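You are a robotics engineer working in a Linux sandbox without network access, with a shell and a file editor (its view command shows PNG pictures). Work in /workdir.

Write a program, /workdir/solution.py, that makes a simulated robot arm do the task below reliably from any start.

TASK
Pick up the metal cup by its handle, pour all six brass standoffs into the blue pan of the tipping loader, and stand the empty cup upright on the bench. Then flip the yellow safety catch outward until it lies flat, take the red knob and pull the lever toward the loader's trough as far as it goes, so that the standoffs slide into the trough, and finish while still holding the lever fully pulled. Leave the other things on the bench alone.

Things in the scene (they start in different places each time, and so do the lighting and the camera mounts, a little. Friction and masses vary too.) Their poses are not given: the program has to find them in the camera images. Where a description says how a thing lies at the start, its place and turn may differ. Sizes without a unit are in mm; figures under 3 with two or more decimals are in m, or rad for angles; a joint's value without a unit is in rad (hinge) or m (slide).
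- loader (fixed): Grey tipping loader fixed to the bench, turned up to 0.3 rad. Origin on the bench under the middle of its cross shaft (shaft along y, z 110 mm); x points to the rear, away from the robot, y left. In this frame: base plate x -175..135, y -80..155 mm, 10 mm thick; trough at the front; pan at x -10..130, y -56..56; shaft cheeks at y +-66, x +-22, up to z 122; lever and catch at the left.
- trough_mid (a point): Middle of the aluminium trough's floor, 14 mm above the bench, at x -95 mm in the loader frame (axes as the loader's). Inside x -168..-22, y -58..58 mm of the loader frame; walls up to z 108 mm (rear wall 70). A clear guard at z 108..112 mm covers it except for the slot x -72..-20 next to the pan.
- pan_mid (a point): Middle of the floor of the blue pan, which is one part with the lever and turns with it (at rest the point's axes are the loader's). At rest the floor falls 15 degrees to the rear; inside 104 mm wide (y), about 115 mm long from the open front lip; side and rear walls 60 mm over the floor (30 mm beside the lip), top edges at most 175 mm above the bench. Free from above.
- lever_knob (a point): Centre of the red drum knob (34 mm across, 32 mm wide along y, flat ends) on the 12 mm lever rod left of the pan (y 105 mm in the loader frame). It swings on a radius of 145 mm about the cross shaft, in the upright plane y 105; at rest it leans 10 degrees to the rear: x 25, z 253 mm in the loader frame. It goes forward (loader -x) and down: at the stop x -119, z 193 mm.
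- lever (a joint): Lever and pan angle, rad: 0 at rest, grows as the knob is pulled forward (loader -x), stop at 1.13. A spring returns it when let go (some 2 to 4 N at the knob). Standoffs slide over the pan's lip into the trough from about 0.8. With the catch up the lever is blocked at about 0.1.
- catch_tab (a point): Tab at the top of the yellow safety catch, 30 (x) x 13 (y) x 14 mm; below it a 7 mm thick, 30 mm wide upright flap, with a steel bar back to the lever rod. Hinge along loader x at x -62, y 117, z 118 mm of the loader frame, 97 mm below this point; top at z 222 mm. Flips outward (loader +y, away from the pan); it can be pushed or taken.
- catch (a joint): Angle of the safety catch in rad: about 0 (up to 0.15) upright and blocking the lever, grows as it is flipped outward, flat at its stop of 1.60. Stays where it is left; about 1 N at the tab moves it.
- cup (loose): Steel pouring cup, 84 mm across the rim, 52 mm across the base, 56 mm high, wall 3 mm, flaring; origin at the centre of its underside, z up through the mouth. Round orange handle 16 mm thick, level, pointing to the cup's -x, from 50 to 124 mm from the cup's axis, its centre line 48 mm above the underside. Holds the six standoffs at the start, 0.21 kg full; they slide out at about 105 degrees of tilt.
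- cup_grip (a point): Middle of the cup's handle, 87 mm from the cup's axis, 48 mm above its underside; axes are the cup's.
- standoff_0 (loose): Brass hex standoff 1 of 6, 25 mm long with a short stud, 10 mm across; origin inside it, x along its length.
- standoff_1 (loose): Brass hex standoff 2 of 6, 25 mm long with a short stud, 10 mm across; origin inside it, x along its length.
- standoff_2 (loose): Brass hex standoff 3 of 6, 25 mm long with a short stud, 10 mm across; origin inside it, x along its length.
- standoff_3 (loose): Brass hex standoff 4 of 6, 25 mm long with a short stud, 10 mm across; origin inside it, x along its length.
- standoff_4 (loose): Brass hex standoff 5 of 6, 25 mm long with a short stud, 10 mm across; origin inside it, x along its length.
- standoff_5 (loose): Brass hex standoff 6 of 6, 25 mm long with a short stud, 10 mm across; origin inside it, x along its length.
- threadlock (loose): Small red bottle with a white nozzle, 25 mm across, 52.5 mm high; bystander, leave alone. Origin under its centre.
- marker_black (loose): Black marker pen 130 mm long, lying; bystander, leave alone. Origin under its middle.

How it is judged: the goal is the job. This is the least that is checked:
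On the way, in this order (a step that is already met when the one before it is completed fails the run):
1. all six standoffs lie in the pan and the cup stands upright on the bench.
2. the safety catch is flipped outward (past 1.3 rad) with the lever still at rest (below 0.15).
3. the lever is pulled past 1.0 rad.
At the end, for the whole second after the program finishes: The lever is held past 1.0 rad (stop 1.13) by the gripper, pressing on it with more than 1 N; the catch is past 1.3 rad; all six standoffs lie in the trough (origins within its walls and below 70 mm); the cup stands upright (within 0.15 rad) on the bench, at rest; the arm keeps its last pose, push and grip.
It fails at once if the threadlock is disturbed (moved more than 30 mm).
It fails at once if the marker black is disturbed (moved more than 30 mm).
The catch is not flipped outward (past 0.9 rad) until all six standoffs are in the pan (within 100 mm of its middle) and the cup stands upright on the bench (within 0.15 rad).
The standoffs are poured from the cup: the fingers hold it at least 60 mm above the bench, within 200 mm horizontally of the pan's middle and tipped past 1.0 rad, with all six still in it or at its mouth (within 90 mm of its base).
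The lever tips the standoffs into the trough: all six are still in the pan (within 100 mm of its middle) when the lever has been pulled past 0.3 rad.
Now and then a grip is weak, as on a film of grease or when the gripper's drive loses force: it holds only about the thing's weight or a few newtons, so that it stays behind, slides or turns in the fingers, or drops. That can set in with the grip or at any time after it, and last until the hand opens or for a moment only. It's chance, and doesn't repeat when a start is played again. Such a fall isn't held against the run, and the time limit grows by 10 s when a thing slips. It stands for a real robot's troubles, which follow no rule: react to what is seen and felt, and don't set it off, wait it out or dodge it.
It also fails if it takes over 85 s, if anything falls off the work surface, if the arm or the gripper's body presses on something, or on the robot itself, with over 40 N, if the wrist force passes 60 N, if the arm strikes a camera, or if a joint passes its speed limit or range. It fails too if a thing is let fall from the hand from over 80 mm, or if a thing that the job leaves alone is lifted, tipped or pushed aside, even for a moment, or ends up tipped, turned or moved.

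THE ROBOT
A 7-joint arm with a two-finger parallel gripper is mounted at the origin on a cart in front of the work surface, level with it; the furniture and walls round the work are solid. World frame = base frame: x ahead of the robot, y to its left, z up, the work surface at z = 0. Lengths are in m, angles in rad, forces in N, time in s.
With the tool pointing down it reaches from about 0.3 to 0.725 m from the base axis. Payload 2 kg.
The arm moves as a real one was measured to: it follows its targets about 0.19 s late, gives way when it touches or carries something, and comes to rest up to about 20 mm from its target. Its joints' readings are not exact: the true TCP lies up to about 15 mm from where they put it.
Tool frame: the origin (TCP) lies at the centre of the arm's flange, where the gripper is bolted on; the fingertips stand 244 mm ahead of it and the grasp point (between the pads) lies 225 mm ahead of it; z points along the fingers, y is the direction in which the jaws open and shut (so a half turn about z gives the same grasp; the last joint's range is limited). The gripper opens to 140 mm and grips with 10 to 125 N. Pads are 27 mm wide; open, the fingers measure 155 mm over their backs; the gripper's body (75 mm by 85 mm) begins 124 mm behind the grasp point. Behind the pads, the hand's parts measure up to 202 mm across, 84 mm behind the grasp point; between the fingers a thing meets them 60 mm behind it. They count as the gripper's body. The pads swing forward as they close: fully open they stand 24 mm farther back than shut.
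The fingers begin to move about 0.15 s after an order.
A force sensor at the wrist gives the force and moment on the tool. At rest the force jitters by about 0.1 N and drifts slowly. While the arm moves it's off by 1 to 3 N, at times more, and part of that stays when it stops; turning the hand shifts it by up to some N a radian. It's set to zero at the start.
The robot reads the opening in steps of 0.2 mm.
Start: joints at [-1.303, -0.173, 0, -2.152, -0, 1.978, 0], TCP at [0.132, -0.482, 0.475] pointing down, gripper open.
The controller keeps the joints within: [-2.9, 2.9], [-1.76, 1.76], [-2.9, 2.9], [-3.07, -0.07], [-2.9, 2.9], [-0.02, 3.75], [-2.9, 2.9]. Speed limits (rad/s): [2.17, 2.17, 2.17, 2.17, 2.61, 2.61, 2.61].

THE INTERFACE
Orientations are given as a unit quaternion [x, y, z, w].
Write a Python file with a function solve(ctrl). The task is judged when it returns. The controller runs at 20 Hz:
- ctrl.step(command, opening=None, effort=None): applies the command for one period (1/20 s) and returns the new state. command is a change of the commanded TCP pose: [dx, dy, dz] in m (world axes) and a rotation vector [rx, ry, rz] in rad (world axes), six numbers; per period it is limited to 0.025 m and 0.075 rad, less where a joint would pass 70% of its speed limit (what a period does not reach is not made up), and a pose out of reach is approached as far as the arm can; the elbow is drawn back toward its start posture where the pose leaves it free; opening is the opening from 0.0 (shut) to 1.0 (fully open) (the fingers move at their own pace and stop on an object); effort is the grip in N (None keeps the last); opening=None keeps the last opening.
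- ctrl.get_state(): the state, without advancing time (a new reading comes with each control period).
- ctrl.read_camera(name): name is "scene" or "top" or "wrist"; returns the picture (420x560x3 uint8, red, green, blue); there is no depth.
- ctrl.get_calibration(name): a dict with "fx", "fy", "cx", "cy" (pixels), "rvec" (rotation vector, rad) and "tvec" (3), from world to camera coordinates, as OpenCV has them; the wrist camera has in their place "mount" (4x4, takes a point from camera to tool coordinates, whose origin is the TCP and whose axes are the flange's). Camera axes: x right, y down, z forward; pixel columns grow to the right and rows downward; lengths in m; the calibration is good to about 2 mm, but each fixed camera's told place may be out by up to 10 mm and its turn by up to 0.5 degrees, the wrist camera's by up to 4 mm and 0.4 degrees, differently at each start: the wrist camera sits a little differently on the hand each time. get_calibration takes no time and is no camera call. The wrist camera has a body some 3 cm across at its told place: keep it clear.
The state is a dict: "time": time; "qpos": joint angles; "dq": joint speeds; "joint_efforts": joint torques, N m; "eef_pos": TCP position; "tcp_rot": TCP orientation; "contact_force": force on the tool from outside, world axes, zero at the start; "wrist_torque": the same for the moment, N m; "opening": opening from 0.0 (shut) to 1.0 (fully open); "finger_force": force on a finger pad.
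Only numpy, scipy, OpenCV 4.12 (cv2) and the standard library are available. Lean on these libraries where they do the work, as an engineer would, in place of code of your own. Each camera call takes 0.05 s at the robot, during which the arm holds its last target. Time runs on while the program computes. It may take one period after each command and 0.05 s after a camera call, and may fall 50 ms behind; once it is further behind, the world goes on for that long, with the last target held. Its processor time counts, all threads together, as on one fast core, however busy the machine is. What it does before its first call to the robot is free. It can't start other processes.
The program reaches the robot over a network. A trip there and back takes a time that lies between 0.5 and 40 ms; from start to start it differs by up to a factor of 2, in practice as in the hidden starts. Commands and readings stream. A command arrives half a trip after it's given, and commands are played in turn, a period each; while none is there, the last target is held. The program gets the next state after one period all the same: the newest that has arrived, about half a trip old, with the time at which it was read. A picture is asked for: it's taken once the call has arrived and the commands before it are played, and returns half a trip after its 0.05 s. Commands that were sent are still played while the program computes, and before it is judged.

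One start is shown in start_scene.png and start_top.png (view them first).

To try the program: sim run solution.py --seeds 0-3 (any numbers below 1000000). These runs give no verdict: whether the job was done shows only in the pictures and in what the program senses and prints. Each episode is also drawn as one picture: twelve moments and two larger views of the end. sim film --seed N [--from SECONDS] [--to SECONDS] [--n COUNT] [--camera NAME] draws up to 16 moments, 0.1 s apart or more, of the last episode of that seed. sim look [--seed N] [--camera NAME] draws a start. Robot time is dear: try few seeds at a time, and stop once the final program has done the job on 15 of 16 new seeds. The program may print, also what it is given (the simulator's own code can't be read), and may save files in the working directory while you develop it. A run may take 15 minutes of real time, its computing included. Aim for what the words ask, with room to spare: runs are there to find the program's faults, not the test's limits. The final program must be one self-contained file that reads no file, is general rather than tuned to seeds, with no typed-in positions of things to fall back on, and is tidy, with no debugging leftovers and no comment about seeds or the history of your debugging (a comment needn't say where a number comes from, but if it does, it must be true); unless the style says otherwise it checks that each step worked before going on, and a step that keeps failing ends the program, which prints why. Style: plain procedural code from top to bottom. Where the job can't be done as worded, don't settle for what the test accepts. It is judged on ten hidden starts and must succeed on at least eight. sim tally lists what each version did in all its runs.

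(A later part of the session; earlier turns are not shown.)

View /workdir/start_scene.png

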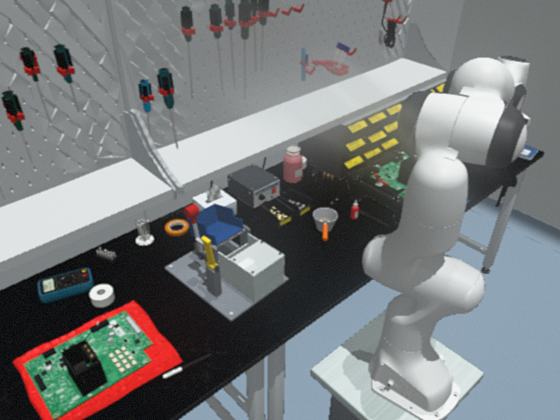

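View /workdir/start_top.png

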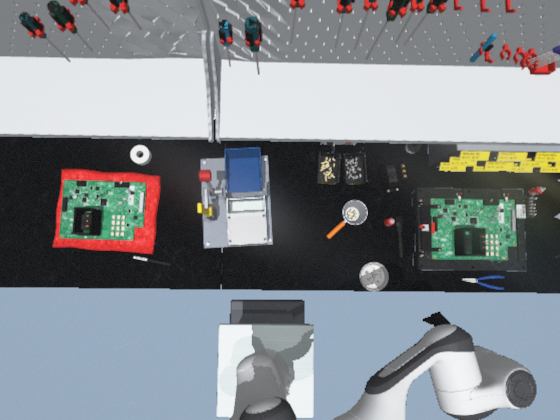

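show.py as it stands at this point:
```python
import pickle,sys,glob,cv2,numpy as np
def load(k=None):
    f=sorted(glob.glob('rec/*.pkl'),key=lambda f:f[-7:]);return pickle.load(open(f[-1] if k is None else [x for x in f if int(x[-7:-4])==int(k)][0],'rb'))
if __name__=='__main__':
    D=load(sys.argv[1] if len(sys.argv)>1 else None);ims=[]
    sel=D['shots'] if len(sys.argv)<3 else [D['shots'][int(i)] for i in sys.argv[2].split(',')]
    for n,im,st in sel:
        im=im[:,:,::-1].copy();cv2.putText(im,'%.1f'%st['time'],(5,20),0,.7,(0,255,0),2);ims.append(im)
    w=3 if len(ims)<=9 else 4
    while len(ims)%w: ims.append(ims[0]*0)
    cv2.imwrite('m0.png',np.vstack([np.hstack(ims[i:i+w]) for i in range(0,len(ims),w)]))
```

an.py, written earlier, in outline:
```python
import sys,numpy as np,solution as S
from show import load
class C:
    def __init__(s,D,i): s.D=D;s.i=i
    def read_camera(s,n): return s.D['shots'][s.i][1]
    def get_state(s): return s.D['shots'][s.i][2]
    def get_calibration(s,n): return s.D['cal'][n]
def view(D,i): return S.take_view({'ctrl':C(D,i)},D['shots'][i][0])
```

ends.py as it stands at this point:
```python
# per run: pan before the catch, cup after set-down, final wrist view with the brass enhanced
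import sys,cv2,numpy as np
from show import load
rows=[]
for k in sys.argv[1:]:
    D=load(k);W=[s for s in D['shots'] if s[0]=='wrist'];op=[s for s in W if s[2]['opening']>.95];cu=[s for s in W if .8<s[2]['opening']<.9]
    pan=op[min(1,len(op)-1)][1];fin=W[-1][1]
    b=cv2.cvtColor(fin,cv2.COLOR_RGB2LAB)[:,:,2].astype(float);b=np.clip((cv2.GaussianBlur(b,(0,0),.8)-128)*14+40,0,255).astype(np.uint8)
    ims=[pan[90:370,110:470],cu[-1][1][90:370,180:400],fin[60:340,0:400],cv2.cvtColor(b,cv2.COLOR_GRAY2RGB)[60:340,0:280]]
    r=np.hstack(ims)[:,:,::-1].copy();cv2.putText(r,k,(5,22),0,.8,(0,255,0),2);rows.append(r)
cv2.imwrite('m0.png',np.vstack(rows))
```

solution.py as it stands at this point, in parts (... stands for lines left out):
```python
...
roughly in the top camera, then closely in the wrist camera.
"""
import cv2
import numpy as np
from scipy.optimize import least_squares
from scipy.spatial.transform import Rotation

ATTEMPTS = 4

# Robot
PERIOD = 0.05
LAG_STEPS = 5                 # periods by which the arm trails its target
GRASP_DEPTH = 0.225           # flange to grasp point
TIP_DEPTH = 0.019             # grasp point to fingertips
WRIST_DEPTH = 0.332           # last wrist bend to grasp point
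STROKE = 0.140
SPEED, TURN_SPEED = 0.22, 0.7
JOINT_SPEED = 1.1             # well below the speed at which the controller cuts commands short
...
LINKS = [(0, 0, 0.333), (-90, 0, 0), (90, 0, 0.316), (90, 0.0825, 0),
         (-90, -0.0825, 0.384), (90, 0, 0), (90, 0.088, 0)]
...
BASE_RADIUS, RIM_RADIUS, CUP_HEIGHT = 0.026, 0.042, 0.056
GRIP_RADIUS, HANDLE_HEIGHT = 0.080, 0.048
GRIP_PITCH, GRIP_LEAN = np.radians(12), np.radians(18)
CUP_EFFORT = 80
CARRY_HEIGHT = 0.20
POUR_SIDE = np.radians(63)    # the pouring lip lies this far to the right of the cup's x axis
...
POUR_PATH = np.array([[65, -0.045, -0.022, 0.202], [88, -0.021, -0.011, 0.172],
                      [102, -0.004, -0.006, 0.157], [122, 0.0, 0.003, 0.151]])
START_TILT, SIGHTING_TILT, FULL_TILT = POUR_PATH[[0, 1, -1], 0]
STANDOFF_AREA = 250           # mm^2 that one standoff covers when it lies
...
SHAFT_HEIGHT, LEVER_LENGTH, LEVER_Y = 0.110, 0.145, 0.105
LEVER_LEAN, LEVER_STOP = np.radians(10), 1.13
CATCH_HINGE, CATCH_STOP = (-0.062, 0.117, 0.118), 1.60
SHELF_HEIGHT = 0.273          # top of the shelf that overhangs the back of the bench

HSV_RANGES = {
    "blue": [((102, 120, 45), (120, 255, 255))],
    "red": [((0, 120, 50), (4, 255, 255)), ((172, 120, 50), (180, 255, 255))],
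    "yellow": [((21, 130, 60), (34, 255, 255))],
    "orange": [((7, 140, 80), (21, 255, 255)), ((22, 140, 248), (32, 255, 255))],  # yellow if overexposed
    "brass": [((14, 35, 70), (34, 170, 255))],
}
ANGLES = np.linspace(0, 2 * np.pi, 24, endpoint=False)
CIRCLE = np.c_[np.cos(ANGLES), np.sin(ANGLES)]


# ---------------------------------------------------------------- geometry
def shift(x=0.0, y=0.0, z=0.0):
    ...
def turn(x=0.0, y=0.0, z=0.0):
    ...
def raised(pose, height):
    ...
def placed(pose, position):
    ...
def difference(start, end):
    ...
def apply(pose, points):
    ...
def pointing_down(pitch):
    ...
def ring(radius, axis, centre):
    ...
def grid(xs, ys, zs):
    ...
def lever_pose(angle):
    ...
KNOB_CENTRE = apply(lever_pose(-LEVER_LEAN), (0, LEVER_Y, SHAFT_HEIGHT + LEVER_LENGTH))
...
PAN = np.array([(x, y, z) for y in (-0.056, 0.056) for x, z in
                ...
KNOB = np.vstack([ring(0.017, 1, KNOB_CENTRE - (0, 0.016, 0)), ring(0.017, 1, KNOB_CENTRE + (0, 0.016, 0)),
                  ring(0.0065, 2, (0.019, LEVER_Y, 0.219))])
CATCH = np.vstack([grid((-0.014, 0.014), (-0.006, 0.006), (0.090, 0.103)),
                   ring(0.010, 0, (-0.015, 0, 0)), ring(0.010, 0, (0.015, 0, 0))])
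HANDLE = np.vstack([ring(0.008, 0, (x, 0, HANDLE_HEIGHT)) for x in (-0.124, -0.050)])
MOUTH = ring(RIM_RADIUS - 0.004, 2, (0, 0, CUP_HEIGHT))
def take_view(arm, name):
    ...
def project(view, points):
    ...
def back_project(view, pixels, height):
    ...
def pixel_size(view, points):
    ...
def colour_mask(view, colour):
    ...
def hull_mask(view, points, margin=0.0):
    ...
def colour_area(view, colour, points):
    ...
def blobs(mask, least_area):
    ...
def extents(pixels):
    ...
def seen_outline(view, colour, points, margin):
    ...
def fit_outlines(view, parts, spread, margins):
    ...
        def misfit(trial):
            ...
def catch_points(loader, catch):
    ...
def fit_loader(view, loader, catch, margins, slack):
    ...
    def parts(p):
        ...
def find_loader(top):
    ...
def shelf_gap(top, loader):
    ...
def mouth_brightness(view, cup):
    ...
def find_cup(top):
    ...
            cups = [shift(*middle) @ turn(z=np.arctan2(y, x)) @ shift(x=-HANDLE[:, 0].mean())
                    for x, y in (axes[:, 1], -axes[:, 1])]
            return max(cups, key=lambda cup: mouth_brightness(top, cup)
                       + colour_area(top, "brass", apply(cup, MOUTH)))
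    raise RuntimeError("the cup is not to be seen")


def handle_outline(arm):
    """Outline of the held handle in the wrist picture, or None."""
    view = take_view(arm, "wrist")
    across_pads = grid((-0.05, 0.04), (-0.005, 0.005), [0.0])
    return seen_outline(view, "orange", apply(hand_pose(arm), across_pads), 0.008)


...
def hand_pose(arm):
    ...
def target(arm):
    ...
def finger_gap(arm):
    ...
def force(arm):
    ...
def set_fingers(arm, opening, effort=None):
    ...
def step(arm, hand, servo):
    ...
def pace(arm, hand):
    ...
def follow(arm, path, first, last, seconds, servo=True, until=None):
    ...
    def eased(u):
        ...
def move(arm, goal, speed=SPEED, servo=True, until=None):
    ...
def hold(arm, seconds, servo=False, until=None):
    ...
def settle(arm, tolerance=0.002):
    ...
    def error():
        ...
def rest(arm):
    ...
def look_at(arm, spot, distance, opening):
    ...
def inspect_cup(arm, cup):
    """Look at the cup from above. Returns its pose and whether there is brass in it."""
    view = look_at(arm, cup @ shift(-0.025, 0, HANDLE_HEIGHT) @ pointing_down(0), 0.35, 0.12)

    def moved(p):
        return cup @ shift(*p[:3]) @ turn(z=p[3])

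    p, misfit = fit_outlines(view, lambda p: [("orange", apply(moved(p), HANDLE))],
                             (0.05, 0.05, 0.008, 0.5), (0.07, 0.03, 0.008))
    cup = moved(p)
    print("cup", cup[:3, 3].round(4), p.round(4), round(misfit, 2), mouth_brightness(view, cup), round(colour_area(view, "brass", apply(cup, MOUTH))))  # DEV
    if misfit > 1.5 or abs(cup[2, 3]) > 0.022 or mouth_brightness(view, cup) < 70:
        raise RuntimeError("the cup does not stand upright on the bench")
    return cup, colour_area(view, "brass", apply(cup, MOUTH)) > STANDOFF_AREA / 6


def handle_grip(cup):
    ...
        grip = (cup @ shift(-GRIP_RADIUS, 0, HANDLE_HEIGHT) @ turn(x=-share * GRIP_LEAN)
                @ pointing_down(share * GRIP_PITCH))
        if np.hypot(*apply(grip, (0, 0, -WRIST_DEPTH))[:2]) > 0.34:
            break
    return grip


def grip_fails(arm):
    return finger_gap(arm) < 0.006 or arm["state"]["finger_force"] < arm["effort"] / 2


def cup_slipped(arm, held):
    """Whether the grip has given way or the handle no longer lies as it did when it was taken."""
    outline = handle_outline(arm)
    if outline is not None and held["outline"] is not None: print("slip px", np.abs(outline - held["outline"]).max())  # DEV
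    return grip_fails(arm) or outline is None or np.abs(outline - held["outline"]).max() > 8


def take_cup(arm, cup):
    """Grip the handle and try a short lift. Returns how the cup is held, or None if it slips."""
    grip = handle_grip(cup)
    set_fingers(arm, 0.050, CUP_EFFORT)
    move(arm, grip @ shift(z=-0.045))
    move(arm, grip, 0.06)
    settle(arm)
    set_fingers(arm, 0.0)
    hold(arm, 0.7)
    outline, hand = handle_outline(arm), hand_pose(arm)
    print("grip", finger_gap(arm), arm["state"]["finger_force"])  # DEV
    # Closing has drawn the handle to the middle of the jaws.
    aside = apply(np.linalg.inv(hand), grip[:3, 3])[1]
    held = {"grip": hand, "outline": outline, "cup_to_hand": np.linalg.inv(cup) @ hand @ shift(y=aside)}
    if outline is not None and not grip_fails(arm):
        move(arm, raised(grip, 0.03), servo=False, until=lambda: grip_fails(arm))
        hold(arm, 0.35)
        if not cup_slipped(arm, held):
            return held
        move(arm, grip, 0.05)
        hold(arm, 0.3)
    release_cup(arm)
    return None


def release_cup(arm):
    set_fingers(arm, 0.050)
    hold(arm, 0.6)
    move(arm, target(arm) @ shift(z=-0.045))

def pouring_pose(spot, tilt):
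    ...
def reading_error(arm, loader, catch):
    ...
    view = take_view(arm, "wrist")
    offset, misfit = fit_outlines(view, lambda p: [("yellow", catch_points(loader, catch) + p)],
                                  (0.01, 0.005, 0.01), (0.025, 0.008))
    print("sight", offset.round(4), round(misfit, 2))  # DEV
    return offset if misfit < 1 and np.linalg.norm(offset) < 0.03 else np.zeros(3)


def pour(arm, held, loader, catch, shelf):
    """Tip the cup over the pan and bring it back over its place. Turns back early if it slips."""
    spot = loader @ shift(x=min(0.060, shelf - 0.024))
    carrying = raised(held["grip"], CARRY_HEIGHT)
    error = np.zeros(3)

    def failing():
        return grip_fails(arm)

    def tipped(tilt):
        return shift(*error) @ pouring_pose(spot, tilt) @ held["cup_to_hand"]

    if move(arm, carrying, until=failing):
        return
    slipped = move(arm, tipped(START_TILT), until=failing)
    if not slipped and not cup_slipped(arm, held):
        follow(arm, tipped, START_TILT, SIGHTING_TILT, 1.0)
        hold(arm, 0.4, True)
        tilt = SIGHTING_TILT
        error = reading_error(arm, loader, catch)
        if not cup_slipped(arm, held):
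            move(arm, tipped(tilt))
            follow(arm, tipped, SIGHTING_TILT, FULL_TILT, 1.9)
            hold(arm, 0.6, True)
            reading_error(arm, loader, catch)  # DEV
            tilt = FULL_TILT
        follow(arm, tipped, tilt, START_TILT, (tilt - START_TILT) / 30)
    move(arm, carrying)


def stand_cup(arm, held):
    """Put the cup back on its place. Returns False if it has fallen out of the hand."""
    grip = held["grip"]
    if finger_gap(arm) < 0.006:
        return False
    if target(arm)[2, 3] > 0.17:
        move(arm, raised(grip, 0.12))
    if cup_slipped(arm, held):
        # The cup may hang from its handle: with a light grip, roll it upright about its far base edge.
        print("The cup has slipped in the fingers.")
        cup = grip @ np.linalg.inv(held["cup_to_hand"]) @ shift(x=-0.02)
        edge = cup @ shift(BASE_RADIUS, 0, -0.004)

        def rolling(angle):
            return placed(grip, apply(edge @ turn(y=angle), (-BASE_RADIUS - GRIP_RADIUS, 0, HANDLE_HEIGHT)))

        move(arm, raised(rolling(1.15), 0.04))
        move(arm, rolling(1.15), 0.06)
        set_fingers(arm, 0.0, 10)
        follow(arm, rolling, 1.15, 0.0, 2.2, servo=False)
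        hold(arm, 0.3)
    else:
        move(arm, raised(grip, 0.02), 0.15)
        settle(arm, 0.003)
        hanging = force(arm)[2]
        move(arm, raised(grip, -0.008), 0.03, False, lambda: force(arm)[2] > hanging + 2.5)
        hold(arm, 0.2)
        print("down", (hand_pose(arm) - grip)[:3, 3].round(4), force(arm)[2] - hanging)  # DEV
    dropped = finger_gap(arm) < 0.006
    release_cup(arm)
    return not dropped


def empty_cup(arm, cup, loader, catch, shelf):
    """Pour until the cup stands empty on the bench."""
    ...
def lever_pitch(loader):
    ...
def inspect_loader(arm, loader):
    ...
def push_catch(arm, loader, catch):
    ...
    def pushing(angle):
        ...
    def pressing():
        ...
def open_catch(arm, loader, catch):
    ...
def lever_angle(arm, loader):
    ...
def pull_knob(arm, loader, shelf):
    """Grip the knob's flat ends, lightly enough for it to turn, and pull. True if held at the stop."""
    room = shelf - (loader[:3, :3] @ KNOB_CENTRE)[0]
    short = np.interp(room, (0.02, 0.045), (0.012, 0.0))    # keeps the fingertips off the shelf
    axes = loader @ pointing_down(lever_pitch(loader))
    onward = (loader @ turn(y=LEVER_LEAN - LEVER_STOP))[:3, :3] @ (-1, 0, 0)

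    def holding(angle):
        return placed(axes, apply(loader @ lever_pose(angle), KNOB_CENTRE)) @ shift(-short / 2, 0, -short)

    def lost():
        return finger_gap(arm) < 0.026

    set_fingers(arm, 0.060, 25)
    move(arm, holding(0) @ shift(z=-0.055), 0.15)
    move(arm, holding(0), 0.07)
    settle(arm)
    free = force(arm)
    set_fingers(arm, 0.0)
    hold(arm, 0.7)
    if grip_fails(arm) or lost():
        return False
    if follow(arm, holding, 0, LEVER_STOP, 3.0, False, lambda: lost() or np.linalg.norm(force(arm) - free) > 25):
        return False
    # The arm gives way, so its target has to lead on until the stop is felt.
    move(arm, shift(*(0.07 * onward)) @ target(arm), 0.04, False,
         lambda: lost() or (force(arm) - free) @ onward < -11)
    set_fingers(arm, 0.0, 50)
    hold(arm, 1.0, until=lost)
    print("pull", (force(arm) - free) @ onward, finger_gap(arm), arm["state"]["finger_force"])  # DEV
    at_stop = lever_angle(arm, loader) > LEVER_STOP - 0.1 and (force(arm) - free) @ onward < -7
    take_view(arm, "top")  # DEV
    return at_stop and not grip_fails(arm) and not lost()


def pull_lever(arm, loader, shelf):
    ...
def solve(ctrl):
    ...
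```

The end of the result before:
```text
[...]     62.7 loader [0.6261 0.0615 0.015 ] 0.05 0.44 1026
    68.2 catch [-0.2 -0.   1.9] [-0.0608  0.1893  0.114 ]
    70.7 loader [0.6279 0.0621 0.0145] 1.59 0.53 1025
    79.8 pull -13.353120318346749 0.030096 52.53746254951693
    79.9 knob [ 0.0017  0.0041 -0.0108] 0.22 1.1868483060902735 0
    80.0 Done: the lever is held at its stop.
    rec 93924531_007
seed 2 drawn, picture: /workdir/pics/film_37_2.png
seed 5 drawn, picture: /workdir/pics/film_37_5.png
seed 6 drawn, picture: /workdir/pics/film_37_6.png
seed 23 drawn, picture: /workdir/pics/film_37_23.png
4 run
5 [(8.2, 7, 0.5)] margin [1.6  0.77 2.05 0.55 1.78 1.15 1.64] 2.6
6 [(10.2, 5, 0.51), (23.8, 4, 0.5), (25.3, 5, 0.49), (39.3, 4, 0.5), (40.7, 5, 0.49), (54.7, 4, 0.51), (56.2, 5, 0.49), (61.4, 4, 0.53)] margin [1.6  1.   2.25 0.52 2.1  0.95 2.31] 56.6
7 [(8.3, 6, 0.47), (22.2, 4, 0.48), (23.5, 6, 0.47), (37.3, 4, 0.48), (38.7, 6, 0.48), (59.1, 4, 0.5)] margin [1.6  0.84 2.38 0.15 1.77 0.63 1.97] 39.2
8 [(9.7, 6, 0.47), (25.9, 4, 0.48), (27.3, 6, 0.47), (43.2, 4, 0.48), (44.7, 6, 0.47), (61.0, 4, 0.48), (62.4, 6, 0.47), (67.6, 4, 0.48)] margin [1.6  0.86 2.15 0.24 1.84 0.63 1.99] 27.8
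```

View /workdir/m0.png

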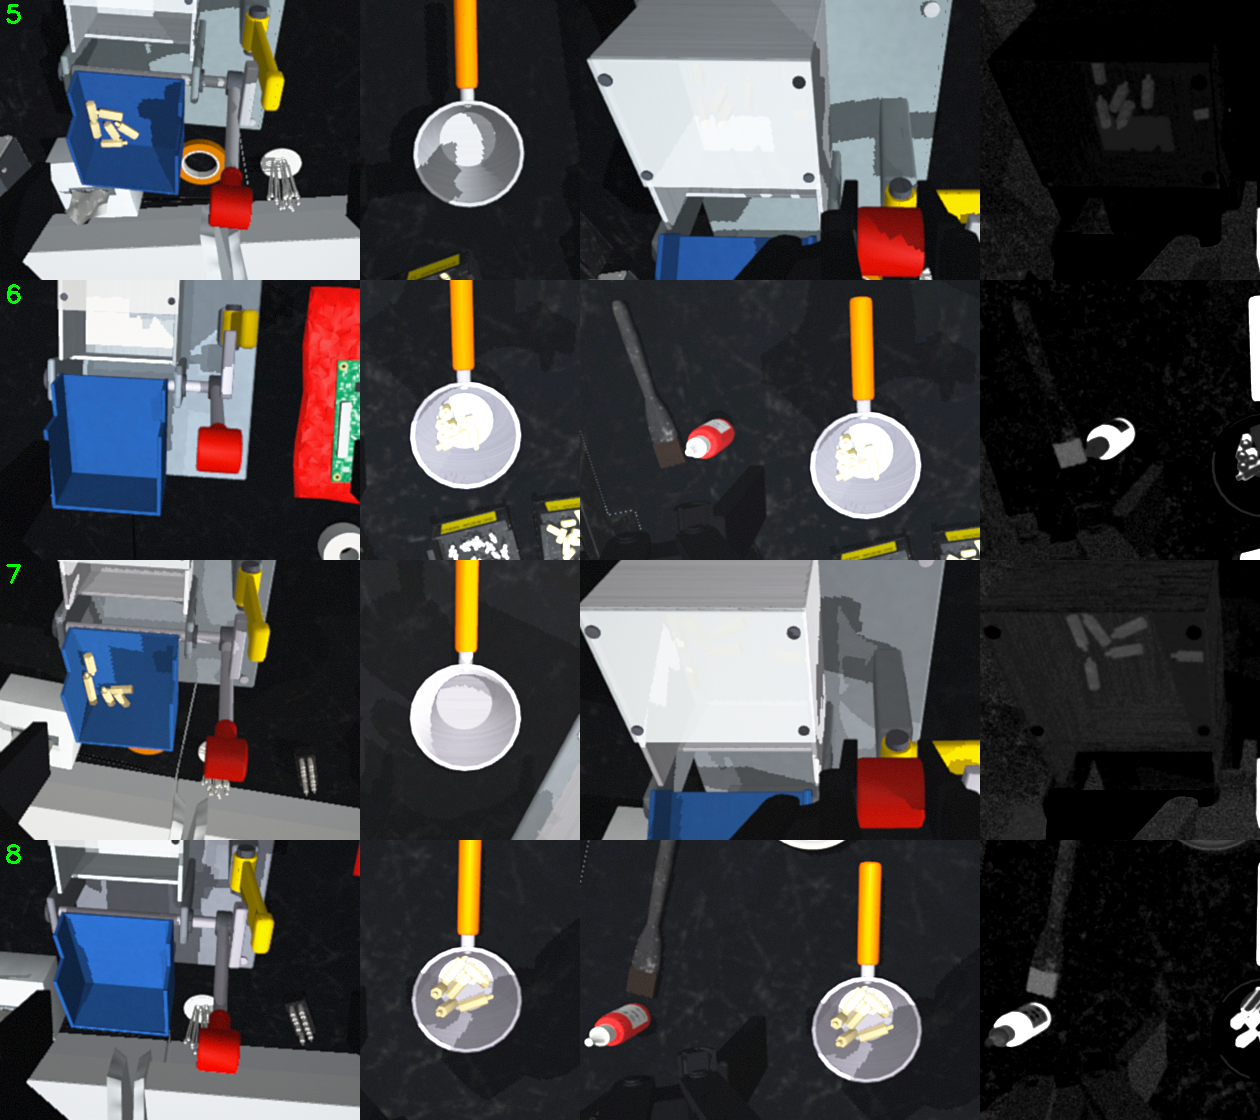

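```bash
cd /workdir; cat > ev.py <<'E'
import sys,numpy as np
from show import load
for k in sys.argv[1:]:
    L=load(k)['log'];t0=None;out=[];cur=None
    for i,(c,o,e,s) in enumerate(L):
        if o==0 and t0 is None: t0=s['time'];out.append('\n  close@%.1f e%d:'%(t0,e));last=None
        if o>0 and t0 is not None: out.append('open+%.1f'%(s['time']-t0));t0=None
        if t0 is not None and s['time']>t0+.3 and e!=40:
            v=(s['finger_force'],s['opening']*140)
            if last is None or abs(v[0]-last[0])>5 or abs(v[1]-last[1])>.9: out.append('+%.2f %.0fN %.1fmm |'%(s['time']-t0,*v));last=v
    print(k,*out)
E
python3 ev.py 0 1 2 3 4 5 6 7 8
python3 - <<'E'
from show import *
import solution as S
ims=[]
for k in (6,8,7):
    D=load(k);r=[s for s in D['shots'] if s[0]=='wrist' and .07<s[2]['opening']<.13][:10]
    row=[]
    for n,im,s in r:
        im=im[130:420,225:405,::-1].copy();cv2.putText(im,'%.1f'%s['time'],(5,20),0,.6,(0,255,0),2);row.append(im)
    ims.append(np.hstack(row))
cv2.imwrite('m0.png',np.vstack(ims))
E
```

View /workdir/m0.png

```text
0 
  close@8.7 e80: +0.35 78N 12.3mm | +0.55 23N 14.6mm | +0.60 12N 15.3mm | +1.30 80N 12.1mm | open+16.1 
  close@30.3 e40: open+5.7 
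  close@39.2 e25: +0.35 27N 31.2mm |
1 
  close@8.8 e80: +0.35 78N 12.5mm | open+16.1 
  close@29.8 e40: open+5.7 
  close@40.1 e25: +0.35 28N 31.0mm |
2 
  close@11.1 e80: +0.35 78N 12.8mm | open+16.6 
  close@33.7 e40: open+5.8 
  close@43.6 e25: +0.35 27N 31.0mm |
3 
  close@11.2 e80: +0.35 78N 12.3mm | open+16.9
4 
  close@9.5 e80: +0.35 78N 12.1mm | open+16.7 
  close@31.4 e40: open+6.3 
  close@41.8 e25: +0.30 26N 31.5mm |
5 
  close@9.7 e80: +0.35 78N 12.5mm | open+15.0 
  close@30.4 e40: open+5.9 
  close@40.6 e25: +0.35 27N 31.2mm | +5.00 52N 30.3mm |
6 
  close@12.6 e80: +0.35 78N 12.3mm | open+9.1 
  close@27.7 e80: +0.35 78N 12.3mm | open+9.5 
  close@43.0 e80: +0.30 79N 12.3mm | open+9.5 
  close@58.6 e80: +0.35 78N 12.3mm | +0.55 32N 14.1mm | +0.60 26N 14.6mm | open+0.8
7 
  close@10.7 e80: +0.35 78N 12.1mm | open+9.5 
  close@25.9 e80: +0.35 79N 12.1mm | open+9.5 
  close@41.1 e80: +0.35 79N 11.9mm | open+16.0 
  close@62.7 e40: open+6.7 
  close@73.8 e25: +0.35 27N 31.0mm | +5.10 52N 30.1mm |
8 
  close@12.1 e80: +0.35 78N 12.5mm | open+11.8 
  close@29.7 e80: +0.35 78N 12.5mm | open+11.5 
  close@47.1 e80: +0.35 78N 12.5mm | open+11.8 
  close@64.8 e80: +0.35 78N 12.5mm | +0.55 23N 14.8mm | +0.60 5N 15.7mm | open+0.8
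```

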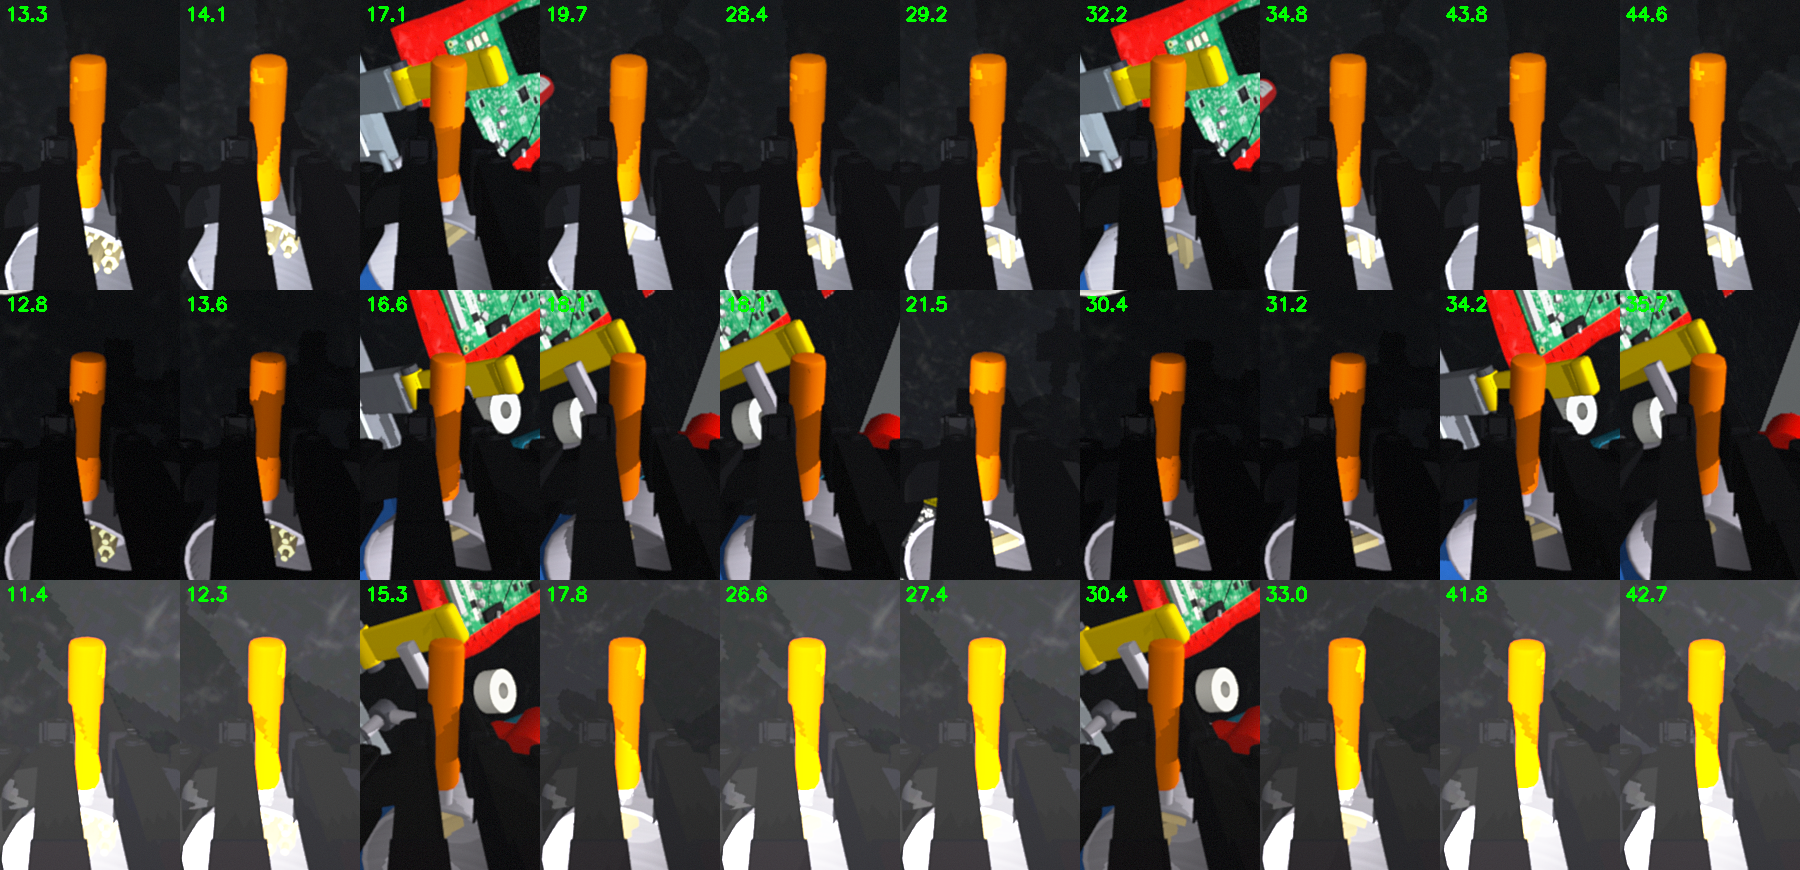

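```bash
cd /workdir; cat > an3.py <<'E'
from an import *
import cv2
for k in range(9):
    D=load(k);o=[]
    for i,(n,im,s) in enumerate(D['shots']):
        if n=='wrist' and .07<s['opening']<.13:
            v=view(D,i);H=hand(s);h=v['hsv']
            strip=S.hull_mask(v,S.apply(H,S.grid((-.07,.06),(-.003,.003),[0.])))
            r=[]
            for m in (cv2.inRange(h,(7,140,80),(21,255,255)),S.colour_mask(v,'orange')):
                m=cv2.morphologyEx(m,cv2.MORPH_OPEN,np.ones((5,5)))&strip;b=S.blobs(m,50)
                r.append((int(b[0][:,1].min()),int(b[0][:,1].max())) if b else None)
            o.append('%.0f:%s'%(s['time'],r[1] if r[0]==r[1] else r))
    print(k,*o)
print('cup saturation')
for k in range(9):
    D=load(k)
    for i,(n,im,s) in enumerate(D['shots']):
        if n=='wrist' and .8<s['opening']<.9:
            h=view(D,i)['hsv'];b=S.blobs(S.colour_mask(view(D,i),'orange'),500)[0];c=(int(b[:,0].mean()),int(b[:,1].max()+66));m=np.zeros(h.shape[:2],np.uint8);cv2.circle(m,c,42,1,-1)
            p=h[m>0];w=(p[:,0]>=14)&(p[:,0]<=34)&(p[:,2]>70);print(k,[int((w&(p[:,1]>t)).sum()) for t in(12,18,25,35)],end=' ')
    print()
E
python3 an3.py
```

```text
0 10:(168, 320) 14:(169, 321) 18:(168, 321) 24:(167, 321)
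1 10:[None, (176, 329)] 11:[None, (176, 328)] 14:(176, 329) 18:(176, 330) 24:[(175, 185), (175, 329)]
2 12:(179, 331) 13:(179, 331) 18:(180, 331) 21:(179, 332) 26:(179, 331)
3 12:[(171, 298), (171, 326)] 13:[(208, 295), (171, 326)] 17:(171, 327) 21:(172, 327) 27:[(170, 297), (170, 326)]
4 10:[None, (180, 331)] 11:[None, (180, 331)] 16:(180, 332) 19:(181, 332) 25:[(180, 278), (180, 331)]
5 10:[None, (178, 331)] 11:[None, (178, 331)] 14:(178, 332) 15:(179, 332) 15:(179, 332) 18:(179, 333) 22:[(178, 331), (178, 332)]
6 13:[(184, 295), (184, 337)] 14:[(184, 294), (184, 330)] 17:(184, 331) 20:[(184, 293), (184, 330)] 28:[(183, 297), (183, 336)] 29:[(183, 296), (183, 336)] 32:(184, 336) 35:[(183, 295), (183, 336)] 44:[(183, 295), (183, 335)] 45:[(183, 292), (183, 335)] 48:(183, 335) 50:[(183, 294), (183, 335)] 59:[(183, 296), (183, 335)]
7 11:[None, (187, 339)] 12:[None, (187, 338)] 15:(187, 340) 18:[(187, 255), (187, 339)] 27:[None, (188, 339)] 27:[None, (188, 339)] 30:(188, 340) 33:[(188, 260), (188, 339)] 42:[None, (189, 337)] 43:[None, (189, 337)] 46:(189, 338) 47:(189, 338) 47:(189, 338) 50:(190, 338) 55:[(189, 283), (189, 337)]
8 13:(192, 340) 14:(193, 340) 17:(192, 340) 18:(192, 340) 18:(192, 340) 21:[(192, 299), (192, 340)] 30:(193, 341) 31:(193, 340) 34:(193, 334) 36:(193, 334) 36:(193, 334) 39:[(193, 296), (193, 333)] 48:(194, 341) 49:(194, 341) 52:(193, 341) 53:(193, 341) 53:(193, 341) 57:[(193, 305), (193, 340)] 65:(192, 339)
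cup saturation





5 [1084, 1060, 1029, 1002] 5 [0, 0, 0, 0] 
6 [449, 402, 369, 325] 6 [560, 445, 333, 206] 6 [527, 439, 353, 220] 6 [414, 339, 252, 160] 6 [370, 297, 221, 164] 
7 [1062, 998, 936, 838] 7 [1282, 1225, 1167, 1080] 7 [1225, 1186, 1138, 1064] 7 [0, 0, 0, 0] 
8 [779, 757, 727, 676] 8 [1144, 1119, 1091, 992] 8 [1176, 1125, 1064, 936] 8 [1443, 1397, 1336, 1178] 8 [1452, 1427, 1370, 1230]
```

```bash
cd /workdir; python3 - <<'E'
import re
s=open('solution.py').read()
def rep(a,b):
    global s
    assert s.count(a)==1,a
    s=s.replace(a,b)
def repfn(name,new):
    global s
    m=re.search(r'^def %s\(.*?(?=\n\n\n)'%name,s,re.S|re.M);s=s[:m.start()]+new.strip('\n')+s[m.end():]
rep('ATTEMPTS = 4','ATTEMPTS = 5')
rep('((14, 35, 70), (34, 170, 255))','((14, 25, 70), (34, 170, 255))')
repfn('handle_outline','''
def handle_ends(view, hand):
    """First and last picture row of the handle between the fingers, or None."""
    strip = hull_mask(view, apply(hand, grid((-0.07, 0.06), (-0.003, 0.003), [0.0])))
    solid = cv2.morphologyEx(colour_mask(view, "orange"), cv2.MORPH_OPEN, np.ones((5, 5), np.uint8))
    found = blobs(solid & strip, 50)
    return np.array([found[0][:, 1].min(), found[0][:, 1].max()]) if found else None
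''')
rep('''def grip_fails(arm):
    return finger_gap(arm) < 0.006 or''','''def fingers_empty(arm):
    return finger_gap(arm) < 0.006


def grip_fails(arm):
    return fingers_empty(arm) or''')
repfn('cup_slipped','''
def look_for_slip(arm, held):
    """Compare the handle's ends in the wrist picture with where they were when it was taken.

    Returns "none", "large", or "small", in which case held["cup_to_hand"] is brought up to date.
    """
    view, hand = take_view(arm, "wrist"), hand_pose(arm)
    ends = handle_ends(view, hand)
    if fingers_empty(arm) or ends is None:
        return "large"
    change = ends - held["ends"]
    if np.abs(change).max() > 2: print("slip px", change, arm["state"]["finger_force"])  # DEV
    if np.abs(change).max() <= 3:
        return "none"
    if np.abs(change).max() > 20:
        return "large"
    free_end = shift(HANDLE[:, 0].min(), 0, HANDLE_HEIGHT)

    def slipped(p):
        return held["in_hand"] @ shift(x=p[0]) @ free_end @ turn(y=p[1]) @ np.linalg.inv(free_end)

    def rows(p):
        row = project(view, apply(hand @ slipped(p), HANDLE))[:, 1]
        return np.array([row.min(), row.max()])

    slide, droop = least_squares(lambda p: rows(p) - rows((0, 0)) - change, (0, 0), x_scale=(0.01, 0.1)).x
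    print("slide, droop", slide, droop)  # DEV
    held["cup_to_hand"] = np.linalg.inv(slipped((slide, droop)))
    return "small" if abs(droop) < 0.25 else "large"
''')
repfn('take_cup','''
def take_cup(arm, cup):
    """Grip the handle and try a short lift. Returns how the cup is held, or None if it slips."""
    grip = handle_grip(cup)
    set_fingers(arm, 0.050, CUP_EFFORT)
    move(arm, grip @ shift(z=-0.045))
    move(arm, grip, 0.06)
    settle(arm)
    set_fingers(arm, 0.0)
    hold(arm, 0.7)
    view, hand = take_view(arm, "wrist"), hand_pose(arm)
    # Closing has drawn the handle to the middle of the jaws.
    in_hand = shift(y=-apply(np.linalg.inv(hand), grip[:3, 3])[1]) @ np.linalg.inv(hand) @ cup
    held = {"grip": hand, "ends": handle_ends(view, hand), "in_hand": in_hand,
            "cup_to_hand": np.linalg.inv(in_hand)}
    if held["ends"] is not None and not grip_fails(arm):
        move(arm, raised(grip, 0.03), until=lambda: grip_fails(arm))
        hold(arm, 0.3, True)
        if look_for_slip(arm, held) == "none" and not grip_fails(arm):
            return held
        move(arm, grip, 0.05)
        hold(arm, 0.3)
    release_cup(arm)
    return None
''')
repfn('pour','''
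def pour(arm, held, loader, catch, shelf):
    """Tip the cup over the pan and bring it back over its place. Turns back early if it slips far."""
    spot = loader @ shift(x=min(0.060, shelf - 0.024))
    carrying = raised(held["grip"], CARRY_HEIGHT)
    error = np.zeros(3)

    def tipped(tilt):
        return shift(*error) @ pouring_pose(spot, tilt) @ held["cup_to_hand"]

    move(arm, carrying, until=lambda: fingers_empty(arm))
    if look_for_slip(arm, held) == "large":
        return
    if move(arm, tipped(START_TILT), until=lambda: fingers_empty(arm)):
        return
    slip = look_for_slip(arm, held)
    if slip == "small":
        move(arm, tipped(START_TILT))
    if slip != "large":
        follow(arm, tipped, START_TILT, SIGHTING_TILT, 1.0)
        hold(arm, 0.4, True)
        if look_for_slip(arm, held) != "large":
            error = reading_error(arm, loader, catch)
            move(arm, tipped(SIGHTING_TILT))
            follow(arm, tipped, SIGHTING_TILT, FULL_TILT, 1.9)
            hold(arm, 0.6, True)
            follow(arm, tipped, FULL_TILT, START_TILT, 1.9)
        else:
            move(arm, tipped(START_TILT))
    move(arm, carrying)
''')
repfn('stand_cup','''
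def stand_cup(arm, held):
    """Put the cup back on its place. Returns False if it has fallen out of the hand."""
    grip = held["grip"]
    if fingers_empty(arm):
        return False
    if look_for_slip(arm, held) == "none":
        move(arm, raised(grip, 0.02), until=lambda: fingers_empty(arm))
        hold(arm, 0.6, True)
        hanging = force(arm)[2]
        move(arm, raised(grip, -0.008), 0.03, False, lambda: force(arm)[2] > hanging + 2.5)
        hold(arm, 0.2)
        print("down", (hand_pose(arm) - grip)[:3, 3].round(4), force(arm)[2] - hanging)  # DEV
    else:
        print("The cup has slipped in the fingers.")
        # It may hang from its handle: with a light grip, roll it upright about its far base edge.
        edge = grip @ held["in_hand"] @ shift(BASE_RADIUS - 0.02, 0, -0.004)

        def rolling(angle):
            return placed(grip, apply(edge @ turn(y=angle), (-BASE_RADIUS - GRIP_RADIUS, 0, HANDLE_HEIGHT)))

        move(arm, raised(rolling(1.15), 0.04))
        move(arm, rolling(1.15), 0.06)
        set_fingers(arm, 0.0, 10)
        follow(arm, rolling, 1.15, 0.0, 2.2, servo=False)
        hold(arm, 0.3)
    dropped = fingers_empty(arm)
    release_cup(arm)
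    return not dropped
''')
rep('> STANDOFF_AREA / 6','> STANDOFF_AREA / 12')
rep('''    move(arm, shift(*(0.07 * onward)) @ target(arm), 0.04, False,
         lambda: lost() or (force(arm) - free) @ onward < -11)
''','''    drag = pull()
    move(arm, shift(*(0.07 * onward)) @ target(arm), 0.04, False, lambda: lost() or pull() > drag + 4)
''')
rep('''    set_fingers(arm, 0.060, 25)
''','''    def pull():
        return (free - force(arm)) @ onward

    set_fingers(arm, 0.060, 25)
''')
rep('''    print("pull", (force(arm) - free) @ onward,''','''    print("pull", drag, pull(),''')
rep('LEVER_STOP - 0.1 and (force(arm) - free) @ onward < -7','LEVER_STOP - 0.06 and pull() > drag + 2')
rep('''    take_view(arm, "top")  # DEV
''','')
open('solution.py','w').write(s)
E
cat solution.py wrap.py > dev.py; sim run dev.py --seeds 4,5,6,7,11,20; python3 ends.py 9 10 11 12 13 14; python3 ev.py 9 10 11 12 13 14
```

View /workdir/m0.png

```text
seed 4: ran (50.78 s)
  peaks (forces smoothed over 0.04 s; joint_speed as a share of its limit): {'wrist_N': 29.4, 'joint_speed': 0.5}
  printed:
    0.1 top [0.575 0.031] -0.26 0.129 [ 0.531 -0.35 ] -0.53
    4.8 loader [0.5891 0.0213 0.0089] 0.03 0.38 0
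    8.7 cup [ 0.5444 -0.3648 -0.002 ] [ 0.019  -0.0066 -0.002   0.0034] 0.36 115.0 530
    13.1 slip px [ 0. -4.] 78.88738676905632
    13.1 slide, droop 0.0004664472769664659 0.060967307815339496
    14.8 slip px [ 0. -4.] 78.92361491918564
    14.8 slide, droop 0.00046644727696656274 0.06096730781534277
    16.7 slip px [ 0. -4.] 79.02446240186691
    16.7 slide, droop 0.0004664472769664753 0.060967307815341265
    16.8 sight [-0.0098 -0.0001 -0.0079] 0.31
    23.3 slip px [ 0. -4.] 79.860128313303
    23.3 slide, droop 0.00046644727696648305 0.06096730781534059
    23.3 The cup has slipped in the fingers.
    30.0 cup [ 0.5502 -0.3658 -0.0014] [0.0055 0.0021 0.0007 0.0594] 0.27 147.0 0
    33.9 loader [0.5902 0.0215 0.0077] 0.04 0.45 1002
    38.4 catch [-2.8 -0.9  8. ] [-0.0594  0.1911  0.1205]
    41.0 loader [0.5904 0.022  0.0085] 1.62 0.34 1018
    49.4 pull 4.125477960306981 10.418064518418266 0.030552000000000003 51.85733735561371
    49.5 knob [ 0.0017  0.0038 -0.013 ] 0.47 1.200338339552928 11
    49.5 Done: the lever is held at its stop.
    rec 98740802_012
seed 5: ran (51.68 s, 0.05 s of it while the program computed)
  peaks (forces smoothed over 0.04 s; joint_speed as a share of its limit): {'wrist_N': 9.86, 'joint_speed': 0.48}
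  printed:
    0.1 top [0.649 0.124] -0.05 0.062 [ 0.476 -0.249] 0.31
    5.2 loader [0.6573 0.1217 0.0079] 0.12 0.47 0
    8.9 cup [ 0.4788 -0.261   0.0006] [-0.0008 -0.0123  0.0006 -0.021 ] 0.26 121.0 442
    18.1 sight [-0.0097 -0.004  -0.0038] 0.38
    27.7 down [-0.0008 -0.0031 -0.0004] 4.573717398305341
    30.4 cup [ 0.4778 -0.2618  0.0009] [-0.0011 -0.0005  0.0003  0.0185] 0.34 143.0 0
    34.2 loader [0.6573 0.1216 0.0085] 0.12 0.49 1133
    38.7 catch [-2.6 -0.9  7.6] [-0.0591  0.1903  0.1211]
    41.5 loader [0.6583 0.1214 0.0081] 1.61 0.39 1123
    50.3 pull 3.124289443249863 8.973771259936742 0.030324 52.32439513613599
    50.3 knob [ 0.0035  0.0032 -0.0107] 0.8 1.179399989075958 0
    50.3 Done: the lever is held at its stop.
    rec 98556300_009
seed 6: ran (52.68 s)
  peaks (forces smoothed over 0.04 s; joint_speed as a share of its limit): {'wrist_N': 17.45, 'joint_speed': 0.52}
  printed:
    0.1 top [0.479 0.165] -0.07 0.233 [ 0.546 -0.286] -0.23
    5.2 loader [0.4886 0.1616 0.0114] 0.05 0.86 0
    9.4 cup [ 0.5497 -0.2926  0.0051] [ 0.0049 -0.0054  0.0051 -0.0232] 0.34 186.0 220
    18.7 sight [-0.0108 -0.0068 -0.0055] 0.38
    28.2 down [-0.0019 -0.0034  0.0003] 5.092288562745866
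    31.0 cup [ 0.5482 -0.2956  0.0062] [-0.0007 -0.0033  0.0011  0.0252] 0.31 202.0 0
    35.3 loader [0.4889 0.1614 0.0112] 0.06 0.82 1299
    40.5 catch [-1.1 -0.1  6. ] [-0.0591  0.1922  0.1159]
    43.1 loader [0.4888 0.1616 0.0112] 1.64 0.74 1301
    51.3 pull 7.164088275015794 13.907364193656298 0.030552000000000003 53.24203848838806
    51.4 knob [-0.0014  0.004  -0.0146] 1.07 1.2223149250454062 0
    51.4 Done: the lever is held at its stop.
    rec 95370363_011
seed 7: ran (51.37 s, 0.06 s of it while the program computed)
  peaks (forces smoothed over 0.04 s; joint_speed as a share of its limit): {'wrist_N': 14.24, 'joint_speed': 0.52}
  printed:
    0.1 top [0.556 0.086] -0.13 0.158 [ 0.49  -0.335] 0.0
    4.9 loader [0.5606 0.0778 0.0133] 0.04 0.45 0
    8.9 cup [ 0.4876 -0.3465  0.0005] [-0.0021 -0.0112  0.0005 -0.0167] 0.33 120.0 608
    18.2 sight [-0.009  -0.0051 -0.0104] 0.37
    27.6 down [-0.0031 -0.0016  0.0001] 3.863451723827349
    30.4 cup [ 4.846e-01 -3.485e-01 -1.000e-04] [-0.0029 -0.002  -0.0007  0.0202] 0.34 121.0 0
    34.6 loader [0.5608 0.0777 0.0133] 0.04 0.46 1240
    39.3 catch [-1.3  0.1  4.6] [-0.0592  0.191   0.1146]
    41.8 loader [0.5621 0.0778 0.0121] 1.61 0.44 1224
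    49.9 pull 5.504896744993762 11.512074673867877 0.030552000000000003 52.10362136363983
    50.0 knob [ 0.0004  0.0039 -0.0134] 0.46 1.2082612914515183 0
    50.0 Done: the lever is held at its stop.
    rec 95727123_010
seed 11: ran (50.78 s)
  peaks (forces smoothed over 0.04 s; joint_speed as a share of its limit): {'wrist_N': 16.89, 'joint_speed': 0.48}
  printed:
    0.1 top [0.502 0.098] -0.28 0.198 [ 0.422 -0.317] -1.01
    5.0 loader [0.5251 0.0917 0.0076] 0.05 0.67 0
    9.0 cup [ 0.4405 -0.3293  0.0008] [ 0.0201  0.0093  0.0008 -0.022 ] 0.31 151.0 443
    17.9 sight [-0.0118  0.0032 -0.0076] 0.88
    27.2 down [-0.0001 -0.0013  0.0012] 3.948621550783228
    29.8 cup [ 4.431e-01 -3.278e-01  4.000e-04] [ 0.0001  0.003  -0.0005  0.0099] 0.28 147.0 0
    33.8 loader [0.5254 0.0926 0.0088] 0.05 0.57 1088
    38.9 catch [-2.  -0.3  8.4] [-0.0594  0.1921  0.1185]
    41.5 loader [0.5258 0.0923 0.0077] 1.59 0.58 1078
    49.4 pull 5.395046764509477 12.523013469868534 0.030552000000000003 53.19831311702728
    49.5 knob [-0.0012  0.0025 -0.0125] 0.4 1.208345708807465 0
    49.5 Done: the lever is held at its stop.
    rec 97417445_013
seed 20: ran (49.62 s)
  peaks (forces smoothed over 0.04 s; joint_speed as a share of its limit): {'wrist_N': 16.55, 'joint_speed': 0.54}
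  printed:
    0.1 top [ 0.514 -0.021] 0.02 0.195 [ 0.562 -0.31 ] 0.14
    4.5 loader [ 0.5215 -0.021   0.0126] 0.1 0.66 0
    7.8 cup [ 0.5668 -0.3084  0.0046] [ 0.0046  0.0006  0.0046 -0.0257] 0.27 185.0 354
    16.8 sight [-0.0099 -0.0019 -0.0107] 0.38
    26.1 down [-0.0016 -0.0023 -0.    ] 3.7413880950840026
    28.9 cup [ 0.5658 -0.3106  0.005 ] [-0.0013 -0.0021  0.0003  0.0303] 0.32 186.0 0
    32.4 loader [ 0.5216 -0.021   0.0129] 0.1 0.54 1064
    37.6 catch [0.3 0.8 0.5] [-0.0619  0.1909  0.1141]
    40.0 loader [ 0.5227 -0.0203  0.0115] 1.62 0.51 1048
    48.2 pull 7.092557029944771 12.232007034718457 0.030552000000000003 50.95315217971802
    48.3 knob [ 0.0011  0.0049 -0.0165] 0.54 1.2252131050349262 1
    48.3 Done: the lever is held at its stop.
    rec 95795106_014
seed 4 drawn, picture: /workdir/pics/film_43_4.png
seed 5 drawn, picture: /workdir/pics/film_43_5.png
seed 6 drawn, picture: /workdir/pics/film_43_6.png
seed 7 drawn, picture: /workdir/pics/film_43_7.png
seed 11 drawn, picture: /workdir/pics/film_43_11.png
seed 20 drawn, picture: /workdir/pics/film_43_20.png
6 run
9 
  close@12.1 e80: +0.35 78N 12.5mm | open+15.6 
  close@34.3 e40: open+5.8 
  close@44.5 e25: +0.30 25N 31.5mm | +4.80 52N 30.3mm |
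10 
  close@12.1 e80: +0.35 78N 12.5mm | open+15.5 
  close@34.6 e40: open+6.0 
  close@44.1 e25: +0.30 29N 31.0mm | +4.85 52N 30.6mm |
11 
  close@12.6 e80: +0.35 78N 12.3mm | open+15.7 
  close@35.3 e40: open+6.6 
  close@45.5 e25: +0.30 26N 31.2mm | +4.70 32N 31.2mm | +4.80 53N 30.6mm |
12 
  close@10.8 e80: +0.35 78N 12.8mm | open+16.4 
  close@34.0 e40: open+5.8 
  close@43.7 e25: +0.35 26N 31.5mm | +4.75 51N 30.6mm |
13 
  close@12.1 e80: +0.35 78N 12.5mm | open+15.1 
  close@33.9 e40: open+6.5 
  close@43.8 e25: +0.35 25N 31.5mm | +4.65 31N 31.2mm | +4.70 53N 30.6mm |
14 
  close@11.0 e80: +0.35 78N 12.5mm | open+15.1 
  close@32.5 e40: open+6.5 
  close@42.4 e25: +0.30 28N 31.0mm | +4.80 34N 31.0mm | +4.85 51N 30.6mm |
```

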